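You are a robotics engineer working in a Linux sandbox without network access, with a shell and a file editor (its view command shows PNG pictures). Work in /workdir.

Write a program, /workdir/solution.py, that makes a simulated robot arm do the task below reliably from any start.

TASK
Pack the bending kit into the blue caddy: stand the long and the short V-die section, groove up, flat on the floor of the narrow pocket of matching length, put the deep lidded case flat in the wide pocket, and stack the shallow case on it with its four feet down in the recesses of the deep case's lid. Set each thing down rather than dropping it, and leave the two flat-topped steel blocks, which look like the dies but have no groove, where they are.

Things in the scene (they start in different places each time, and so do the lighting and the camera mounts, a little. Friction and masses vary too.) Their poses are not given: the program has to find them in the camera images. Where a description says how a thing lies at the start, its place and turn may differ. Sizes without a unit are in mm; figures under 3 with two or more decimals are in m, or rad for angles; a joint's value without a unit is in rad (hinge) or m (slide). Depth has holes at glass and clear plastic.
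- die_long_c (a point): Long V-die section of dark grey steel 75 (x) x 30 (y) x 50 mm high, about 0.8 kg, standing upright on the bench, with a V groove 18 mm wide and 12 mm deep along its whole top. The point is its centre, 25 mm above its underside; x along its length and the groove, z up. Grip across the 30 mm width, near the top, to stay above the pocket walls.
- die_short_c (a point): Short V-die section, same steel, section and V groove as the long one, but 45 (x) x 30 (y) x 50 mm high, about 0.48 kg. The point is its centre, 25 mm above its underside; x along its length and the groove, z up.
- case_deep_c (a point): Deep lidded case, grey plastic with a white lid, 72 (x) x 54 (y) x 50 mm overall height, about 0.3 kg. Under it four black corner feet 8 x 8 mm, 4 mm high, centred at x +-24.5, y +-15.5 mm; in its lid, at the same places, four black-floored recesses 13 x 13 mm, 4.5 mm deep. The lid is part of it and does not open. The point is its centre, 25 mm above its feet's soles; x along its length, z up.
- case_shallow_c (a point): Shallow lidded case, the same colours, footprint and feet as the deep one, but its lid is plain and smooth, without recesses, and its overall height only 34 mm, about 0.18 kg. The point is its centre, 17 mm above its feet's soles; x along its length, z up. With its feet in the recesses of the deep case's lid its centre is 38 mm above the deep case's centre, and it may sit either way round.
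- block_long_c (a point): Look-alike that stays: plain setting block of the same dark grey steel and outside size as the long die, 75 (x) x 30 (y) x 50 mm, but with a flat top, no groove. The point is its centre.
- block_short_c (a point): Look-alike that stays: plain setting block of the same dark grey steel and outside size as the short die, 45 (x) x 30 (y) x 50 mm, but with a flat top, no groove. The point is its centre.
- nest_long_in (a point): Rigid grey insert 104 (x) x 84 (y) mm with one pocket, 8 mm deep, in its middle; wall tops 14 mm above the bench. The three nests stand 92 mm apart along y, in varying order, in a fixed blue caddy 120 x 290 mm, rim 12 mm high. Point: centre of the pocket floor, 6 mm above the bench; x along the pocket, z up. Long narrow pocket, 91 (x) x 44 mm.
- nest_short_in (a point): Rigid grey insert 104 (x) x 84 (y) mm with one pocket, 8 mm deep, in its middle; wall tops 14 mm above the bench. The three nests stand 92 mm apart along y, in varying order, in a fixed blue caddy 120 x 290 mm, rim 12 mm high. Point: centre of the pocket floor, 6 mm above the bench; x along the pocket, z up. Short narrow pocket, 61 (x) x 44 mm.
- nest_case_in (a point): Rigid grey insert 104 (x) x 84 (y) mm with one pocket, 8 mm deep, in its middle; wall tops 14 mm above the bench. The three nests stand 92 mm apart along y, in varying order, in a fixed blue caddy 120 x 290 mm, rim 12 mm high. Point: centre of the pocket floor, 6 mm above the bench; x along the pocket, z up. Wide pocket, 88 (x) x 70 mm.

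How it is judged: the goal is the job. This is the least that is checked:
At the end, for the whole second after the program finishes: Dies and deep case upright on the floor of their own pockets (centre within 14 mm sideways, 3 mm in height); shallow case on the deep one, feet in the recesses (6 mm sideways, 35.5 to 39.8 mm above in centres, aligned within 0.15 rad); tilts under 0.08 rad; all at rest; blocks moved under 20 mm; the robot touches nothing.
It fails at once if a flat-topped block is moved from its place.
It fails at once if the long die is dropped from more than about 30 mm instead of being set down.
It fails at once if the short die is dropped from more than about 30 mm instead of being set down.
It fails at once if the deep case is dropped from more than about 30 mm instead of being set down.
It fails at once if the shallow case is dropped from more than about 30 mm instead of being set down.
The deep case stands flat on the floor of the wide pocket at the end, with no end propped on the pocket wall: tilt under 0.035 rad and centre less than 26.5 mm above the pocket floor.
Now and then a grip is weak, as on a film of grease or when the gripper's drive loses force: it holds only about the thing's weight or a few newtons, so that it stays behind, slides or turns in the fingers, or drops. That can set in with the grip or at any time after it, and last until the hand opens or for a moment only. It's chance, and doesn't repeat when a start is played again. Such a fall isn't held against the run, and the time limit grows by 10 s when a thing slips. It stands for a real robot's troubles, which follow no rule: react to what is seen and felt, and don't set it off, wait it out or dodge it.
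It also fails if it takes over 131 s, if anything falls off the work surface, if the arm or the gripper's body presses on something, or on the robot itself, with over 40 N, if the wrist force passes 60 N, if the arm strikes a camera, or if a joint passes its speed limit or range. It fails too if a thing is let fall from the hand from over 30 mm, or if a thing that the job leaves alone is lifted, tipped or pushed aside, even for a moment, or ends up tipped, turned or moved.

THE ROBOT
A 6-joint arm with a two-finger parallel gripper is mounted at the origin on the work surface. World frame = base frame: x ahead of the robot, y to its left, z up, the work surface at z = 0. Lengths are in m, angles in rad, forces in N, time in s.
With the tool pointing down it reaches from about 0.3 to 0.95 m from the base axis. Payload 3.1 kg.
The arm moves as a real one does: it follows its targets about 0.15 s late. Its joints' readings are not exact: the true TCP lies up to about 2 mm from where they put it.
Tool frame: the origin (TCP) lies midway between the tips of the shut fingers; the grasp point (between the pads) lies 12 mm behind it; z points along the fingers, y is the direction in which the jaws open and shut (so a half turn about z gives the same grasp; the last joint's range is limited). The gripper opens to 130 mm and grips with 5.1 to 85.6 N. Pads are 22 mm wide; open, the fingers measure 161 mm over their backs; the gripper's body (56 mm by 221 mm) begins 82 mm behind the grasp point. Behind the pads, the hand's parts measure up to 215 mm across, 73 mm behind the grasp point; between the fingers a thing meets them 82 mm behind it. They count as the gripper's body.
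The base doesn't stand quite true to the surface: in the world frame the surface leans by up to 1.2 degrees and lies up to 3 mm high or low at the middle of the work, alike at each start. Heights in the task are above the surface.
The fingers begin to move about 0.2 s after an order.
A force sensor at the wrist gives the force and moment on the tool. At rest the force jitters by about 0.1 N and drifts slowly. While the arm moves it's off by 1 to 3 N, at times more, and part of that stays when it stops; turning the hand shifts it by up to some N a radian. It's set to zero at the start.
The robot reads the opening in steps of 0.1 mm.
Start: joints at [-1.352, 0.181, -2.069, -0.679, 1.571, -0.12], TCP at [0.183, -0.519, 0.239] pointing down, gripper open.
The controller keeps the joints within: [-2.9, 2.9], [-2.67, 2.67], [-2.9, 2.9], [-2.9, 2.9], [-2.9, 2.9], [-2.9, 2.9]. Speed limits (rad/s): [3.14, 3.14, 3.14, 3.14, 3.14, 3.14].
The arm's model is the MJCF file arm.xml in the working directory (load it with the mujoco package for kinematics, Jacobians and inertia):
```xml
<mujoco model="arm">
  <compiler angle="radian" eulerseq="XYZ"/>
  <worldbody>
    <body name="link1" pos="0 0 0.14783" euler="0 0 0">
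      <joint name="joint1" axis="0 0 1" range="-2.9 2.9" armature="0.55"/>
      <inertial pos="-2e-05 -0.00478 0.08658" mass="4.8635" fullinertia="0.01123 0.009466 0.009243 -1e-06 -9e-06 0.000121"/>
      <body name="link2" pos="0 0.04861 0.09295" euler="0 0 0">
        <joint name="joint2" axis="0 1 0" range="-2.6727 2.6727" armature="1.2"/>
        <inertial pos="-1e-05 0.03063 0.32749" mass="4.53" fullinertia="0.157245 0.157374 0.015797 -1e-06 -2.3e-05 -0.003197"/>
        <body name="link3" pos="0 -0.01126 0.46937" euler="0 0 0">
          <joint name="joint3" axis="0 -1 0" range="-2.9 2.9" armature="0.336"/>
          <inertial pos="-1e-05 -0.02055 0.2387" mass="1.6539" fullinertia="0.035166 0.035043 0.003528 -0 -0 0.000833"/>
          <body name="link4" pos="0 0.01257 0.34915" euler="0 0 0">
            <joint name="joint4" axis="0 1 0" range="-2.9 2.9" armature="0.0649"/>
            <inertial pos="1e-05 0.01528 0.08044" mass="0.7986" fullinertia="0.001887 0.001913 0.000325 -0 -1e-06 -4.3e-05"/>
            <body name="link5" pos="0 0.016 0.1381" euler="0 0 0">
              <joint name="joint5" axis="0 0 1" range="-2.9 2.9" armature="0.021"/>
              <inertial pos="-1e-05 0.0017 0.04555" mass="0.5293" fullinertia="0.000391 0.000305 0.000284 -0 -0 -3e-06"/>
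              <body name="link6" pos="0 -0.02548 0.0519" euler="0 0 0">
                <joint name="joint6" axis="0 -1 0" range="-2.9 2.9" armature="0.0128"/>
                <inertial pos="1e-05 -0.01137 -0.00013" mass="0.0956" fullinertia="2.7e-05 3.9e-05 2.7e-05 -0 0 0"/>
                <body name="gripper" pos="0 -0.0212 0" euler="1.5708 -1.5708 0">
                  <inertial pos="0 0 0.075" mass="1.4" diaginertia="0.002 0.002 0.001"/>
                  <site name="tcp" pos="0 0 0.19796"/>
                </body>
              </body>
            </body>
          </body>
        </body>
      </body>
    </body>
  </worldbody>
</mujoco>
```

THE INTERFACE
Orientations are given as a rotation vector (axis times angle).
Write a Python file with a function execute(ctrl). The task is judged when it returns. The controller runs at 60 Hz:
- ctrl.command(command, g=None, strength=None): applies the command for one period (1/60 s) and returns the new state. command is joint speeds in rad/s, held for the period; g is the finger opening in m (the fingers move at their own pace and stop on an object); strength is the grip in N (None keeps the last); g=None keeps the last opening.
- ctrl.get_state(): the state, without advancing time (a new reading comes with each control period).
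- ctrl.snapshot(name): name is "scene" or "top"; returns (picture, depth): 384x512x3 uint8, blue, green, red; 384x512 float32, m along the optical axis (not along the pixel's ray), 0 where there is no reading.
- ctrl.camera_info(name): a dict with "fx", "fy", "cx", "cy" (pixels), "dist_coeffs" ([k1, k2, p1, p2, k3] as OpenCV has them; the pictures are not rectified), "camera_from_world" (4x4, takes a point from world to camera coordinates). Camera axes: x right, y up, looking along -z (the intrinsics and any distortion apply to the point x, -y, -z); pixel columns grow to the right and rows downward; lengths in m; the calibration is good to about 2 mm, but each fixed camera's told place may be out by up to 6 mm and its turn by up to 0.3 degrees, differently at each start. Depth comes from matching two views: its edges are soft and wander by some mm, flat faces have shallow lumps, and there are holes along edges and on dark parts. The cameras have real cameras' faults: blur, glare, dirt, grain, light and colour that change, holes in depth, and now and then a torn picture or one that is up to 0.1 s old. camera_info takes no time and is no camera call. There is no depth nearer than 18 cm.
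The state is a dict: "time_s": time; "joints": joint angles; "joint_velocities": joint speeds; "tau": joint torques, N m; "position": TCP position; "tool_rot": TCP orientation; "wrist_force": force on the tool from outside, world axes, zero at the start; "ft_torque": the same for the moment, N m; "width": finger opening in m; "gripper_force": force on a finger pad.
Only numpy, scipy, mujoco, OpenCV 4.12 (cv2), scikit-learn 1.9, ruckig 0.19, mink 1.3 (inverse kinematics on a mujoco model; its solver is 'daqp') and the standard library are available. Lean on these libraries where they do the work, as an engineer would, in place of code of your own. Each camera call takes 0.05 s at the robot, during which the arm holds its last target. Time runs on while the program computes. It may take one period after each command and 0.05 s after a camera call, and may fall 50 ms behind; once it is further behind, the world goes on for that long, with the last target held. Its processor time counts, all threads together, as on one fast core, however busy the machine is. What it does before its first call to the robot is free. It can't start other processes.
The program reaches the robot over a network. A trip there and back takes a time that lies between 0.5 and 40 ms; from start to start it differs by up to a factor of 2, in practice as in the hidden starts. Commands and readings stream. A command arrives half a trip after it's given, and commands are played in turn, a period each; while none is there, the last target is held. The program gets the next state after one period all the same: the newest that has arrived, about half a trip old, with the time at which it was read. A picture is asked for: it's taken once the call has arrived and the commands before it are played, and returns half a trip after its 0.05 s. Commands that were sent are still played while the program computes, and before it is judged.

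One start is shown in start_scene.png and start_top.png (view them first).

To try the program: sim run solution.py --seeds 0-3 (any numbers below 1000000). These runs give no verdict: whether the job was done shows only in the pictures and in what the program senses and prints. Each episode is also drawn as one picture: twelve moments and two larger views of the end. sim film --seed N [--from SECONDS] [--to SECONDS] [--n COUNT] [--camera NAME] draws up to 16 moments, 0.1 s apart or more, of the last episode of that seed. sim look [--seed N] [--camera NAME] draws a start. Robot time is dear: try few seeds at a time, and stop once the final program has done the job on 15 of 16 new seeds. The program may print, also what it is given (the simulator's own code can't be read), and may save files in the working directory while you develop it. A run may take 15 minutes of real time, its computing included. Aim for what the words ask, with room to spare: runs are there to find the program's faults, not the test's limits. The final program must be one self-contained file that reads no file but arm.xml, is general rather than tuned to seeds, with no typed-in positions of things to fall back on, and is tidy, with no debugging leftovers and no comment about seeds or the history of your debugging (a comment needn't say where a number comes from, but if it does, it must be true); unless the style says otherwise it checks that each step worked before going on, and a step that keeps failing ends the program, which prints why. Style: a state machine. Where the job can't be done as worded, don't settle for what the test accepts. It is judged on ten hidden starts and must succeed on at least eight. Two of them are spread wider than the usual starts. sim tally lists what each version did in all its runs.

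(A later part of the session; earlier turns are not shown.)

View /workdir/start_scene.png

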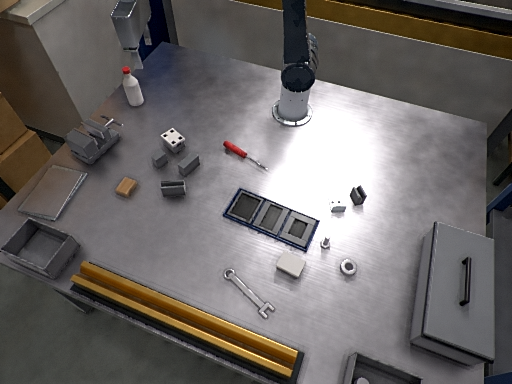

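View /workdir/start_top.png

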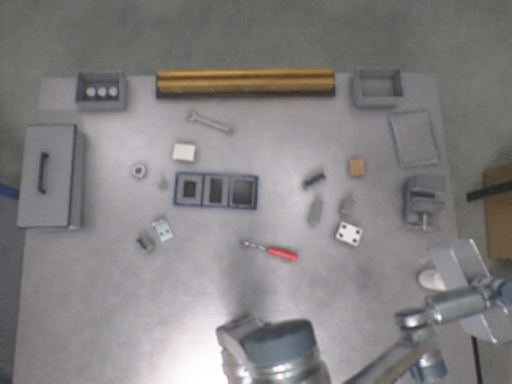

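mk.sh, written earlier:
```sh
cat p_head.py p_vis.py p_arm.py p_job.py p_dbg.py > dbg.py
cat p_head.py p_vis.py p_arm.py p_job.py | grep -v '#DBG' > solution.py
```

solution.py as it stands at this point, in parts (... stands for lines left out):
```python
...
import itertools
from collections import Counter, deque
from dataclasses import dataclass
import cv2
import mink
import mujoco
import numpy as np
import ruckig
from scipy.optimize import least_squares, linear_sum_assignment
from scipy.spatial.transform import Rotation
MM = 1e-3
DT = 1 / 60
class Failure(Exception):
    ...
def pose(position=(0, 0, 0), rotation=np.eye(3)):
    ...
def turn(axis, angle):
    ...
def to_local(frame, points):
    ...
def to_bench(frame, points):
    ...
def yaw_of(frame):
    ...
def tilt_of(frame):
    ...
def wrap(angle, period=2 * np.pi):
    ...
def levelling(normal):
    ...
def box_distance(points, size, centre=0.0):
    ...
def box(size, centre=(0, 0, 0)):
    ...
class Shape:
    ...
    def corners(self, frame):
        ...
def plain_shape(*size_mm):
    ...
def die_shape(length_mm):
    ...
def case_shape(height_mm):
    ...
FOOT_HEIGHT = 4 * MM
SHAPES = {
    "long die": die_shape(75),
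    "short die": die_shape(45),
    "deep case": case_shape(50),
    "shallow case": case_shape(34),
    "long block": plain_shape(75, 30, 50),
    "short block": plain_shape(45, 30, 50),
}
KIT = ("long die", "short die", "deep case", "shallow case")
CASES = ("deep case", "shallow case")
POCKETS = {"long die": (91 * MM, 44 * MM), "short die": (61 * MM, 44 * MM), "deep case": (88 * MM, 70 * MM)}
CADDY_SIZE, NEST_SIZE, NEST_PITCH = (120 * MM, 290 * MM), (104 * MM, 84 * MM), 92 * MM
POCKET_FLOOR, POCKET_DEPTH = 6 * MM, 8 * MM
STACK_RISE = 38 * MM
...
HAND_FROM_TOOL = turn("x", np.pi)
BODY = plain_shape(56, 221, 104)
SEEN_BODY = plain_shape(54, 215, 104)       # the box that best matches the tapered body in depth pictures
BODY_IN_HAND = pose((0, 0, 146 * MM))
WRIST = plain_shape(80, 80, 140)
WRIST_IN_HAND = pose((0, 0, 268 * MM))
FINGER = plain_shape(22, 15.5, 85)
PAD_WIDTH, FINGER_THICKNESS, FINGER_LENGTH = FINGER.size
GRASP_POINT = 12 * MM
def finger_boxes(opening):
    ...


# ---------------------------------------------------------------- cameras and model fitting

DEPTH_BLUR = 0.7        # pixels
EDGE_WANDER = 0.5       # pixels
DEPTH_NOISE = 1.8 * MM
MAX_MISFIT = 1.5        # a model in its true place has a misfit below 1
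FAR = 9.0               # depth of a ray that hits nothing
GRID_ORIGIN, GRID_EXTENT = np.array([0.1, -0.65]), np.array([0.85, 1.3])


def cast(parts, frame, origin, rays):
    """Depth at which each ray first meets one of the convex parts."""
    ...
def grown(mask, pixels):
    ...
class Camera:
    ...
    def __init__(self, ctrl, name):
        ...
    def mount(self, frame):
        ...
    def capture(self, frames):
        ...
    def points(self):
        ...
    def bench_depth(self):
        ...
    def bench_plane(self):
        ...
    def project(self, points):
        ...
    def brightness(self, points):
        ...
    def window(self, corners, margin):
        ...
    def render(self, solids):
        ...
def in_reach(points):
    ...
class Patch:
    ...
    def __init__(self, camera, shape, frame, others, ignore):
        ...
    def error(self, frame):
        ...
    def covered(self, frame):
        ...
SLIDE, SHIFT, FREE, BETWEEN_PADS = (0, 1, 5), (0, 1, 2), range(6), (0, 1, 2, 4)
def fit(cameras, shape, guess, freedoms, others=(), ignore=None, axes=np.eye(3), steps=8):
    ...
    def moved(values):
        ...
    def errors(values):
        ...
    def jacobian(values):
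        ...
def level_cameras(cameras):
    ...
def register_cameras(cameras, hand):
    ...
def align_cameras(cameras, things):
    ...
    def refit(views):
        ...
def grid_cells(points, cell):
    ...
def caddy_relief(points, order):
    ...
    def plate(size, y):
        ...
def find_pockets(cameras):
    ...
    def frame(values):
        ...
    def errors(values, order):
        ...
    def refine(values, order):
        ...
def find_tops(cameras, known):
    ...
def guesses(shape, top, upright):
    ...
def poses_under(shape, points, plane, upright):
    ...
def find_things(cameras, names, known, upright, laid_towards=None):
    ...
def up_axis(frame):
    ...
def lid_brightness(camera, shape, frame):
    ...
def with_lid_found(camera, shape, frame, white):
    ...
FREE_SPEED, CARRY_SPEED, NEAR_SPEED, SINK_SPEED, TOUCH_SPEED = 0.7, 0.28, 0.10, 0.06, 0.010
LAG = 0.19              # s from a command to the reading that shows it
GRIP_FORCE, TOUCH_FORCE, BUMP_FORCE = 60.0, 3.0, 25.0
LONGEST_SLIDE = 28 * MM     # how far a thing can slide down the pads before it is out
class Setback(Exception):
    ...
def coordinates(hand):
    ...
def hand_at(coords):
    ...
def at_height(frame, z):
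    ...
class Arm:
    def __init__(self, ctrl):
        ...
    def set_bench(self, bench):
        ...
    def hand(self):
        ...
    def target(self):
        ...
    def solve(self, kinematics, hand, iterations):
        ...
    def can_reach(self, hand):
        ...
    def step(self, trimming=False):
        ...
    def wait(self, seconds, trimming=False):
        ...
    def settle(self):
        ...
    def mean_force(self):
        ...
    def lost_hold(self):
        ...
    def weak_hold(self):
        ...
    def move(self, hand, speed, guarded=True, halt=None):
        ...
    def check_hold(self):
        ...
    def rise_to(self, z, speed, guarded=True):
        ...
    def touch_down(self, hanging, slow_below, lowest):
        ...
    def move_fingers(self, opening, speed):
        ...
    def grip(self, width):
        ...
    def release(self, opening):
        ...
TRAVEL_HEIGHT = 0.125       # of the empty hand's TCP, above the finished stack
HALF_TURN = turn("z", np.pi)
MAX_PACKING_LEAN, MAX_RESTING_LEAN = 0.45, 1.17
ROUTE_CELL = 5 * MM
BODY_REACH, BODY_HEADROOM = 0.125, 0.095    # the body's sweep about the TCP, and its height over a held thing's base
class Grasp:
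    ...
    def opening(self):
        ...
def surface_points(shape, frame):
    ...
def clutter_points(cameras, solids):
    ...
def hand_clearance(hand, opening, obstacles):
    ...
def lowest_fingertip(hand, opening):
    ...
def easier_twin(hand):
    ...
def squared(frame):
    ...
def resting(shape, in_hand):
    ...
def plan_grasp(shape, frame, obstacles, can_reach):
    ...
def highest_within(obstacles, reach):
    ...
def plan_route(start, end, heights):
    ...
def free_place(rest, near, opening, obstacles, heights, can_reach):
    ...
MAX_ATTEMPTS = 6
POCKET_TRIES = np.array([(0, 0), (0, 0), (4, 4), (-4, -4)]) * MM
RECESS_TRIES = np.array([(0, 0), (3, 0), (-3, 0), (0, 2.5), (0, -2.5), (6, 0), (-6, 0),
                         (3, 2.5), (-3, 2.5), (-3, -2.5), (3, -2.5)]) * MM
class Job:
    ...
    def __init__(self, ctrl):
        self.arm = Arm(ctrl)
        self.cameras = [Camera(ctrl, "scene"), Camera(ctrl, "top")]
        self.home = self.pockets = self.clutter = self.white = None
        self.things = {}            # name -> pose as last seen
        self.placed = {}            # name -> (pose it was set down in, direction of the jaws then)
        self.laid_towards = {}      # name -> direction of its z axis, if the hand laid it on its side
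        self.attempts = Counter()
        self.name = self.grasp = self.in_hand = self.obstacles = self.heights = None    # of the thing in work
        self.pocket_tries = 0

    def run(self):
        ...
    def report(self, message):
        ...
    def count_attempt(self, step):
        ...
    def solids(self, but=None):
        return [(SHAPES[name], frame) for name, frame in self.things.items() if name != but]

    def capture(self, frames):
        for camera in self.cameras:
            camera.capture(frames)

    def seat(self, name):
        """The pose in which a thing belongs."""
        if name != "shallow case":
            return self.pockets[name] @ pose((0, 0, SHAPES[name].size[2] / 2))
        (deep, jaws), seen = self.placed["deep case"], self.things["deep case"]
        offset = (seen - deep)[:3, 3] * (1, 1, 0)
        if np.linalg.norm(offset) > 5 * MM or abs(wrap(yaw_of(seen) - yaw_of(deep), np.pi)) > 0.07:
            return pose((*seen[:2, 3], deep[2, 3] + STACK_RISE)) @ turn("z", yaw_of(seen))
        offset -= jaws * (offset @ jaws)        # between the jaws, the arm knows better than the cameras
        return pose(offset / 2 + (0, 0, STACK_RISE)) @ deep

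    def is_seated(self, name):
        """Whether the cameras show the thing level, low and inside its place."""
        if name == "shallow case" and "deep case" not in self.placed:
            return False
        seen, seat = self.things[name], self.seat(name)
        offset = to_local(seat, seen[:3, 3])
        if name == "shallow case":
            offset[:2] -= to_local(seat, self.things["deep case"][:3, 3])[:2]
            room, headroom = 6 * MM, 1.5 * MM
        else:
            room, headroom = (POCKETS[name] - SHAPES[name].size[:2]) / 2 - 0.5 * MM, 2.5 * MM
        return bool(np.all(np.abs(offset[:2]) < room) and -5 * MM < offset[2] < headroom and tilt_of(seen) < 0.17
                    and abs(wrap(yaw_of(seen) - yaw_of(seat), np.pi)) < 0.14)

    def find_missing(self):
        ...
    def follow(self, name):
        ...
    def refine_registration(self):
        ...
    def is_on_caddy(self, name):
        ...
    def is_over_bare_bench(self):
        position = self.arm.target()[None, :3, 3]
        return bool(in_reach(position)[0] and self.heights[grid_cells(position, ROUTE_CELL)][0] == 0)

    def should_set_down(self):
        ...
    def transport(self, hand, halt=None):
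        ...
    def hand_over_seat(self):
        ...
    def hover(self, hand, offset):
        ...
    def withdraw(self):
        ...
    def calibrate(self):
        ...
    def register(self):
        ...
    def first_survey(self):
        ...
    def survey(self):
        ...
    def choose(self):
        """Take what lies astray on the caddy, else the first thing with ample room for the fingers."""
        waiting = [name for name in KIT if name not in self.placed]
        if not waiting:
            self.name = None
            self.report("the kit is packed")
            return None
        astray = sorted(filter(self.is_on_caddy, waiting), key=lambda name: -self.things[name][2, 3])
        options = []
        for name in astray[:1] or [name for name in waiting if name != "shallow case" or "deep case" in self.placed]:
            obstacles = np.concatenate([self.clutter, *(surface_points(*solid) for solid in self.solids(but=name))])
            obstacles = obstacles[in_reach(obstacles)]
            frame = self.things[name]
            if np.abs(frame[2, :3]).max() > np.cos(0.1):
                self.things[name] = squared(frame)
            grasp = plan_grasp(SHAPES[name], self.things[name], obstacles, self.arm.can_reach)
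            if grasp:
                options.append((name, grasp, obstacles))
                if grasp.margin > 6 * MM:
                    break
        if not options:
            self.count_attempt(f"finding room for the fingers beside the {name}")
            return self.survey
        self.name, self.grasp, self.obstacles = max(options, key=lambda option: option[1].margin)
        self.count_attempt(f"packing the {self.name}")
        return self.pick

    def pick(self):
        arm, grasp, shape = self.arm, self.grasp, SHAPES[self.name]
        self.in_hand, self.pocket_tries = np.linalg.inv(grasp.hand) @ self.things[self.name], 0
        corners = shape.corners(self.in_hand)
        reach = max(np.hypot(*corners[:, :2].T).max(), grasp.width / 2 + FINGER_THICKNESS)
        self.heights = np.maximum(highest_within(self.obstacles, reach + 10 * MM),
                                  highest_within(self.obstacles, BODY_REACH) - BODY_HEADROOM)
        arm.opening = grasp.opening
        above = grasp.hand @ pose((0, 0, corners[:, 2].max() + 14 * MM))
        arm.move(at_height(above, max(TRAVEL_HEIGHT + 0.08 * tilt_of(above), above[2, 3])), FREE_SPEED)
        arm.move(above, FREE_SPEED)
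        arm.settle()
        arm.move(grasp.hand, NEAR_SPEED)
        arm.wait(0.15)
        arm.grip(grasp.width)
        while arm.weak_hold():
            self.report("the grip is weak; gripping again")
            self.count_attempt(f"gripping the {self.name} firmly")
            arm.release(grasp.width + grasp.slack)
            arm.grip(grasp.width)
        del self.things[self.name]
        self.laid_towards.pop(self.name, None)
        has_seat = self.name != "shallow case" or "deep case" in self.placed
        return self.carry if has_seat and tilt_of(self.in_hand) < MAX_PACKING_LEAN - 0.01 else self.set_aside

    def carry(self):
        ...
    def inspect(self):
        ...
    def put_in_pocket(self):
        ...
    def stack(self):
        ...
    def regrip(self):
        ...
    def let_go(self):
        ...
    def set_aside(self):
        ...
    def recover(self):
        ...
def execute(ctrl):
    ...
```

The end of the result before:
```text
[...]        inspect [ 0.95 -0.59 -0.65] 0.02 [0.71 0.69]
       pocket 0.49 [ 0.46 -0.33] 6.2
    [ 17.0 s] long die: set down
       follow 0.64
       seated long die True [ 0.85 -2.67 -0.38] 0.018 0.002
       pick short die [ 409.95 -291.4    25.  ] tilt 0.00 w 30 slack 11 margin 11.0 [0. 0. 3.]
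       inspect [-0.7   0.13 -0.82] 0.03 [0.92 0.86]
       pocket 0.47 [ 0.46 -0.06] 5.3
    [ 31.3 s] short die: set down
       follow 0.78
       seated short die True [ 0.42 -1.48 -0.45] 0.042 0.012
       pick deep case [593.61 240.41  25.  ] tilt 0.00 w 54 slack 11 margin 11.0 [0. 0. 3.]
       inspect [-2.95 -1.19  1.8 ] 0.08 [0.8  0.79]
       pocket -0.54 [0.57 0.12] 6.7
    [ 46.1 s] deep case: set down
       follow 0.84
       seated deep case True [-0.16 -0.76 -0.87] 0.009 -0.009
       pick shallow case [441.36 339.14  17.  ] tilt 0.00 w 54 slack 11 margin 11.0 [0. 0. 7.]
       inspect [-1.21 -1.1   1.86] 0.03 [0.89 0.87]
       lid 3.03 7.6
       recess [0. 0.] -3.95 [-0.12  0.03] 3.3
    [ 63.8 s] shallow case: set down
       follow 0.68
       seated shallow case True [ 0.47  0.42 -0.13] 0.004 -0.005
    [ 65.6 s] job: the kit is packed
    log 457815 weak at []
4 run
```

```bash
cd /workdir; python - <<'E'
s=open('p_job.py').read()
s=s.replace("room, headroom = 6 * MM, 1.5 * MM","room, headroom = 6 * MM, FOOT_HEIGHT / 2")
s=s.replace('''        position = self.arm.target()[None, :3, 3]
''','''        """Whether the held thing could go straight down: to where it stood, or onto a bare patch."""
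        position, picked = self.arm.target()[None, :3, 3], self.grasp.hand @ self.in_hand
        if np.linalg.norm(position[0, :2] - self.grasp.hand[:2, 3]) < 4 * MM:
            return SHAPES[self.name].corners(picked)[:, 2].min() < 3 * MM
''')
s=s.replace('''        for name in astray[:1] or [name for name in waiting if name != "shallow case" or "deep case" in self.placed]:
''','''        for name in astray[:1] or waiting:
            if options and not self.has_seat(name):
                break       # the shallow case is moved before its turn only if nothing else can be
''')
s=s.replace('''        has_seat = self.name != "shallow case" or "deep case" in self.placed
        return self.carry if has_seat and tilt_of(self.in_hand) < MAX_PACKING_LEAN - 0.01 else self.set_aside''','''        return self.carry if standing and self.has_seat(self.name) else self.set_aside''')
s=s.replace('''        del self.things[self.name]
        self.laid''','''        standing = tilt_of(self.things.pop(self.name)) <= MAX_PACKING_LEAN
        self.laid''')
s=s.replace('''        if name == "shallow case" and "deep case" not in self.placed:
            return False''','''        if not self.has_seat(name):
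            return False''')
s=s.replace('''    def seat(self, name):''','''    def has_seat(self, name):
        return name != "shallow case" or "deep case" in self.placed

    def seat(self, name):''')
s=s.replace("self.pockets = self.clutter = self.white = None","self.pockets = self.clutter = None\n        self.white = None           # brightness of the cases' lids in the scene camera")
s=s.replace("        self.name = self.grasp = self.in_hand = self.obstacles = self.heights = None    # of the thing in work\n","        self.name = self.grasp = self.in_hand = None    # the thing in work, and its pose in the hand frame\n        self.obstacles = self.heights = None            # what is in its way, as points and as a map\n")
open('p_job.py','w').write(s)
s=open('p_vis.py').read()
s=s.replace("has a misfit below 1","has a misfit of about 1 or less")
open('p_vis.py','w').write(s)
E
sh mk.sh; awk 'length>120' solution.py; grep -n "print\|DBG" solution.py; python - <<'E'
exec(open('solution.py').read())
class C:
    def get_state(s):return dict(joints=np.array([-1.352,0.181,-2.069,-0.679,1.571,-0.12]),position=np.array([.183,-.519,.239]),tool_rot=np.array([-2.559,1.8116,0]),width=.13,wrist_force=np.zeros(3),gripper_force=60)
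a=Arm(C());rng=np.random.default_rng(0);n=[0]
def st(trimming=False):n[0]+=1
a.step=st;bad=0;mx=0
for i in range(20000):
    k=i%4
    if k==0:h=pose((rng.uniform(.3,.7),rng.uniform(-.5,.5),rng.uniform(0,.2)))@turn('ZYX',rng.normal(size=3)*[1,.1,1e-3])
    elif k==1:h=at_height(a.target(),a.coords[2]+rng.normal()*10**rng.uniform(-6,-1))
    elif k==2:h=pose(rng.normal(size=3)*10**rng.uniform(-9,-2))@a.target()
    else:h=a.target()
    n[0]=0;m=rng.integers(1,200)
    try:
        ok=a.move(h,rng.choice([.1,.28,.7]),halt=lambda:n[0]>m);mx=max(mx,n[0])
        if ok and np.abs(a.target()-h).max()>1e-5:bad+=1
    except Exception as e:bad+=1;print(str(e)[:200])
print(bad,mx)
a=Arm(C())
for r in(.28,.3,.33,.8,.85,.9):print(r,[a.can_reach(pose((r,0,z))) for z in(.01,.125)])
E
```

```bash
cd /workdir; sim run solution.py --seeds 2000-2015 > final.txt; grep -v "printed\|: set down" final.txt
```

```text
891:        print(f"[{self.arm.state['time_s']:5.1f} s] {self.name or 'job'}: {message}")
1254:        print(f"Stopped: {failure}")
0 214
0.28 [np.False_, np.False_]
0.3 [np.False_, np.False_]
0.33 [np.False_, np.True_]
0.8 [np.True_, np.True_]
0.85 [np.True_, np.True_]
0.9 [np.True_, np.True_]
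```

```text
seed 2000: ran (87.24 s, 1.43 s of it while the program computed)
  peaks (forces smoothed over 0.04 s; joint_speed as a share of its limit): {'wrist_N': 8.23, 'joint_speed': 0.42}
    [ 59.8 s] shallow case: the grip weakened on the way
    [ 66.1 s] shallow case: set aside
    [ 74.1 s] shallow case: the grip weakened on the way
    [ 85.2 s] job: the kit is packed
seed 2001: ran (71.36 s, 1.19 s of it while the program computed)
  peaks (forces smoothed over 0.04 s; joint_speed as a share of its limit): {'wrist_N': 10.17, 'joint_speed': 0.71}
    [ 69.3 s] job: the kit is packed
seed 2002: ran (72.27 s, 1.3 s of it while the program computed)
  peaks (forces smoothed over 0.04 s; joint_speed as a share of its limit): {'wrist_N': 8.16, 'joint_speed': 0.77}
    [ 70.2 s] job: the kit is packed
seed 2003: ran (69.95 s, 1.18 s of it while the program computed)
  peaks (forces smoothed over 0.04 s; joint_speed as a share of its limit): {'wrist_N': 9.28, 'joint_speed': 0.68}
    [ 67.9 s] job: the kit is packed
seed 2004: ran (87.33 s, 1.57 s of it while the program computed)
  peaks (forces smoothed over 0.04 s; joint_speed as a share of its limit): {'wrist_N': 9.12, 'joint_speed': 0.41}
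    [ 25.6 s] short die: the grip is weak; gripping again
    [ 58.9 s] shallow case: the grip weakened on the way
    [ 65.0 s] shallow case: set aside
    [ 85.3 s] job: the kit is packed
seed 2005: ran (67.77 s, 1.07 s of it while the program computed)
  peaks (forces smoothed over 0.04 s; joint_speed as a share of its limit): {'wrist_N': 9.22, 'joint_speed': 0.48}
    [ 65.8 s] job: the kit is packed
seed 2006: ran (71.36 s, 1.22 s of it while the program computed)
  peaks (forces smoothed over 0.04 s; joint_speed as a share of its limit): {'wrist_N': 8.9, 'joint_speed': 0.41}
    [ 69.3 s] job: the kit is packed
seed 2007: ran (74.19 s, 1.37 s of it while the program computed)
  peaks (forces smoothed over 0.04 s; joint_speed as a share of its limit): {'wrist_N': 10.12, 'joint_speed': 0.43}
    [ 58.2 s] shallow case: the grip is weak; gripping again
    [ 72.2 s] job: the kit is packed
seed 2008: ran (67.59 s, 1.26 s of it while the program computed)
  peaks (forces smoothed over 0.04 s; joint_speed as a share of its limit): {'wrist_N': 8.05, 'joint_speed': 0.41}
    [ 65.6 s] job: the kit is packed
seed 2009: ran (68.44 s, 1.23 s of it while the program computed)
  peaks (forces smoothed over 0.04 s; joint_speed as a share of its limit): {'wrist_N': 8.59, 'joint_speed': 0.5}
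    [ 66.4 s] job: the kit is packed
seed 2010: ran (67.23 s, 1.2 s of it while the program computed)
  peaks (forces smoothed over 0.04 s; joint_speed as a share of its limit): {'wrist_N': 10.06, 'joint_speed': 0.41}
    [ 65.2 s] job: the kit is packed
seed 2011: ran (70.7 s, 1.09 s of it while the program computed)
  peaks (forces smoothed over 0.04 s; joint_speed as a share of its limit): {'wrist_N': 8.51, 'joint_speed': 0.66}
    [ 11.7 s] long die: the grip weakened on the way
    [ 13.4 s] long die: it has moved in the fingers
    [ 68.7 s] job: the kit is packed
seed 2012: ran (69.94 s, 1.19 s of it while the program computed)
  peaks (forces smoothed over 0.04 s; joint_speed as a share of its limit): {'wrist_N': 9.94, 'joint_speed': 0.41}
    [ 67.9 s] job: the kit is packed
seed 2013: ran (71.36 s, 1.1 s of it while the program computed)
  peaks (forces smoothed over 0.04 s; joint_speed as a share of its limit): {'wrist_N': 9.78, 'joint_speed': 0.52}
    [ 69.3 s] job: the kit is packed
seed 2014: ran (70.18 s, 1.27 s of it while the program computed)
  peaks (forces smoothed over 0.04 s; joint_speed as a share of its limit): {'wrist_N': 10.0, 'joint_speed': 0.41}
    [ 68.2 s] job: the kit is packed
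seed 2015: ran (68.86 s, 1.16 s of it while the program computed)
  peaks (forces smoothed over 0.04 s; joint_speed as a share of its limit): {'wrist_N': 8.69, 'joint_speed': 0.46}
    [ 66.8 s] job: the kit is packed
seed 2000 drawn, picture: /workdir/pics/film_58_2000.png
seed 2001 drawn, picture: /workdir/pics/film_58_2001.png
seed 2002 drawn, picture: /workdir/pics/film_58_2002.png
seed 2003 drawn, picture: /workdir/pics/film_58_2003.png
seed 2004 drawn, picture: /workdir/pics/film_58_2004.png
seed 2005 drawn, picture: /workdir/pics/film_58_2005.png
seed 2006 drawn, picture: /workdir/pics/film_58_2006.png
seed 2007 drawn, picture: /workdir/pics/film_58_2007.png
seed 2008 drawn, picture: /workdir/pics/film_58_2008.png
seed 2009 drawn, picture: /workdir/pics/film_58_2009.png
seed 2010 drawn, picture: /workdir/pics/film_58_2010.png
seed 2011 drawn, picture: /workdir/pics/film_58_2011.png
seed 2012 drawn, picture: /workdir/pics/film_58_2012.png
seed 2013 drawn, picture: /workdir/pics/film_58_2013.png
seed 2014 drawn, picture: /workdir/pics/film_58_2014.png
seed 2015 drawn, picture: /workdir/pics/film_58_2015.png
16 run
```

```bash
cd /workdir; wc -l p_*.py solution.py; grep -o "^\(def\|class\) [A-Za-z_]*\|^    def [a-z_]*" solution.py | sort | uniq -d; sim tally | tail -8; python - <<'E'
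import cv2,numpy as np
A=[];B=[]
for s in range(2000,2016):
    im=cv2.imread(f'pics/film_58_{s}.png');e=im[675:,600:]
    b=e.astype(int);m=(b[...,0]-b[...,2]>25)&(b[...,0]-b[...,1]>12);m[:170]=0;m[340:]=0;m[:,:170]=0;m[:,430:]=0
    y,x=np.nonzero(m);y,x=(int(np.median(y)),int(np.median(x))) if len(y) else (260,300)
    c=cv2.resize(e[y-65:y+55,x-80:x+80],None,fx=3,fy=3,interpolation=cv2.INTER_CUBIC);cv2.putText(c,str(s),(5,20),0,.7,(0,255,255),2);A.append(c)
    a,z=im[:225,:300],im[450:675,900:1200]
    d=cv2.merge([cv2.cvtColor(a,cv2.COLOR_BGR2GRAY)]*2+[cv2.cvtColor(z,cv2.COLOR_BGR2GRAY)])
    B.append(cv2.resize(d[55:190,50:250],None,fx=2.4,fy=2.4,interpolation=cv2.INTER_CUBIC))
for n,L in(('o0',A),('o1',B)):cv2.imwrite(n+'.png',np.vstack([np.hstack(L[i:i+4]) for i in range(0,16,4)]))
E
```

View /workdir/o0.png

View /workdir/o1.png

```text
   188 p_arm.py
    36 p_dbg.py
   139 p_head.py
   558 p_job.py
   376 p_vis.py
   338 p_vis_old.py
  1254 solution.py
  2889 total
    def __init__
    def capture
    def errors
version 12, id.py: 1 runs, on seeds 4; peak wrist force 8 N, highest fall 0 mm, largest shift of a thing to be left alone 0 mm
version 13, dbg.py: 8 runs, on seeds 100-107; peak wrist force 10 N, highest fall 0 mm, largest shift of a thing to be left alone 0 mm
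version 14, ia.py: 1 runs, on seeds 110; peak wrist force 9 N, highest fall 37 mm, largest shift of a thing to be left alone 0 mm
version 15, ib.py: 1 runs, on seeds 111; peak wrist force 9 N, highest fall 24 mm, largest shift of a thing to be left alone 0 mm
version 16, ic.py: 1 runs, on seeds 112; peak wrist force 9 N, highest fall 0 mm, largest shift of a thing to be left alone 0 mm
version 17, id.py: 1 runs, on seeds 113; peak wrist force 9 N, highest fall 0 mm, largest shift of a thing to be left alone 0 mm
version 18, dbg.py: 4 runs, on seeds 0,2-3,111; peak wrist force 10 N, highest fall 0 mm, largest shift of a thing to be left alone 0 mm
version 19, solution.py as it stands: 16 runs, on seeds 2000-2015; peak wrist force 10 N, highest fall 0 mm, largest shift of a thing to be left alone 0 mm
```

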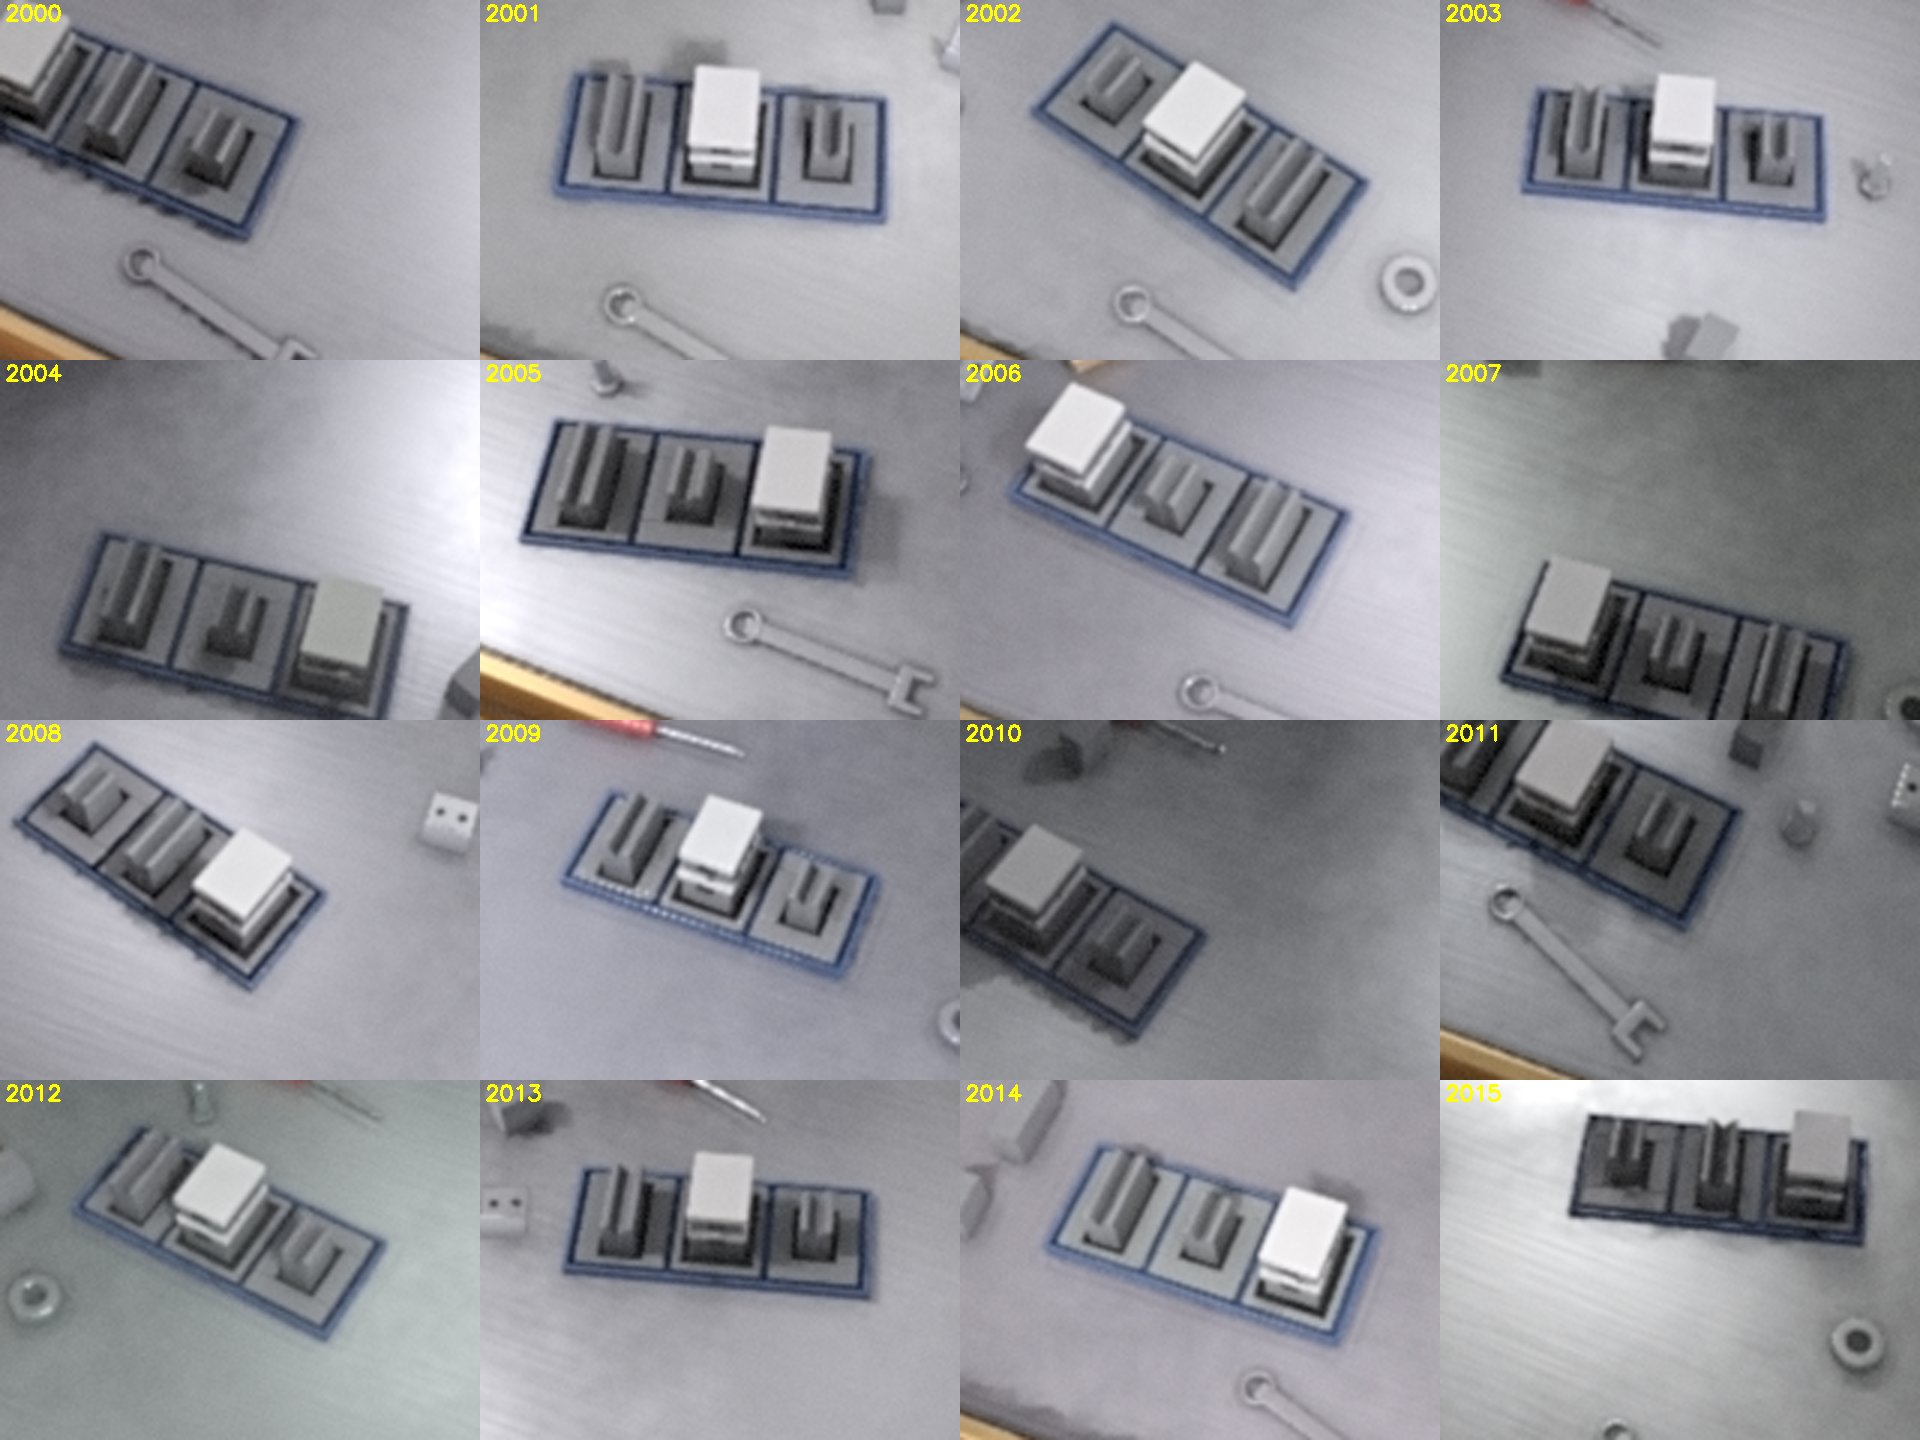

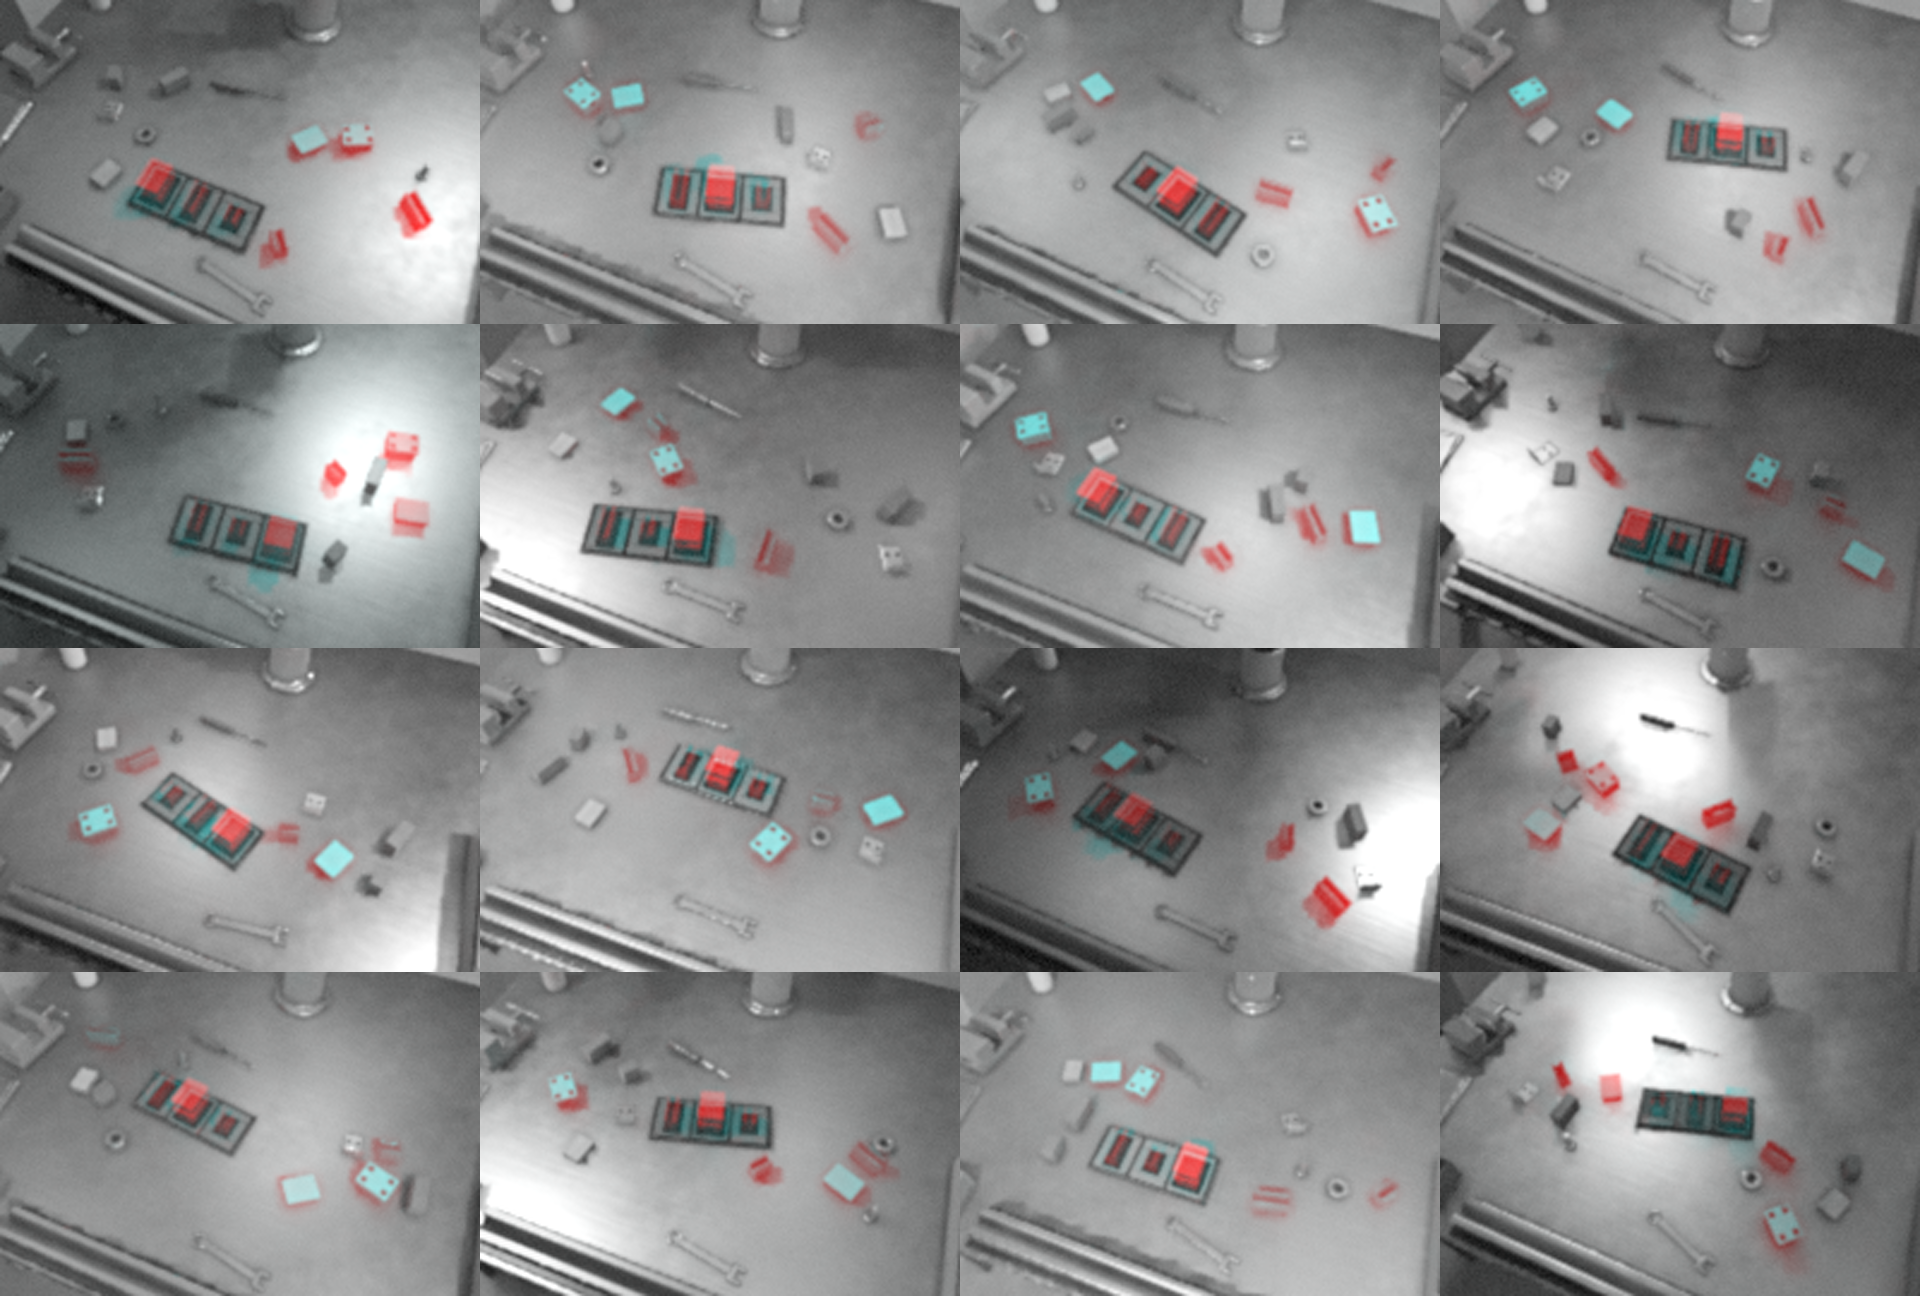

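```bash
cd /workdir; sim tally; mkdir -p dev; for f in *.py *.sh *.txt o*.png data; do [ $f = solution.py ] || mv $f dev/; done; rm -rf __pycache__; ls; grep -ni "seed\|debug\|open(" solution.py
```

```text
versions 1-7: 21 runs
version 8, ib.py: 1 runs, on seeds 1; peak wrist force 8 N, highest fall 19 mm, largest shift of a thing to be left alone 0 mm
version 9, ic.py: 1 runs, on seeds 6; peak wrist force 61 N, highest fall 0 mm, largest shift of a thing to be left alone 0 mm
version 10, ic.py: 1 runs, on seeds 6; peak wrist force 62 N, highest fall 0 mm, largest shift of a thing to be left alone 0 mm
version 11, ic.py: 1 runs, on seeds 5; peak wrist force 8 N, highest fall 0 mm, largest shift of a thing to be left alone 0 mm
version 12, id.py: 1 runs, on seeds 4; peak wrist force 8 N, highest fall 0 mm, largest shift of a thing to be left alone 0 mm
version 13, dbg.py: 8 runs, on seeds 100-107; peak wrist force 10 N, highest fall 0 mm, largest shift of a thing to be left alone 0 mm
version 14, ia.py: 1 runs, on seeds 110; peak wrist force 9 N, highest fall 37 mm, largest shift of a thing to be left alone 0 mm
version 15, ib.py: 1 runs, on seeds 111; peak wrist force 9 N, highest fall 24 mm, largest shift of a thing to be left alone 0 mm
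version 16, ic.py: 1 runs, on seeds 112; peak wrist force 9 N, highest fall 0 mm, largest shift of a thing to be left alone 0 mm
version 17, id.py: 1 runs, on seeds 113; peak wrist force 9 N, highest fall 0 mm, largest shift of a thing to be left alone 0 mm
version 18, dbg.py: 4 runs, on seeds 0,2-3,111; peak wrist force 10 N, highest fall 0 mm, largest shift of a thing to be left alone 0 mm
version 19, solution.py as it stands: 16 runs, on seeds 2000-2015; peak wrist force 10 N, highest fall 0 mm, largest shift of a thing to be left alone 0 mm
arm.xml
dev
pics
solution.py
start_scene.png
start_top.png
```

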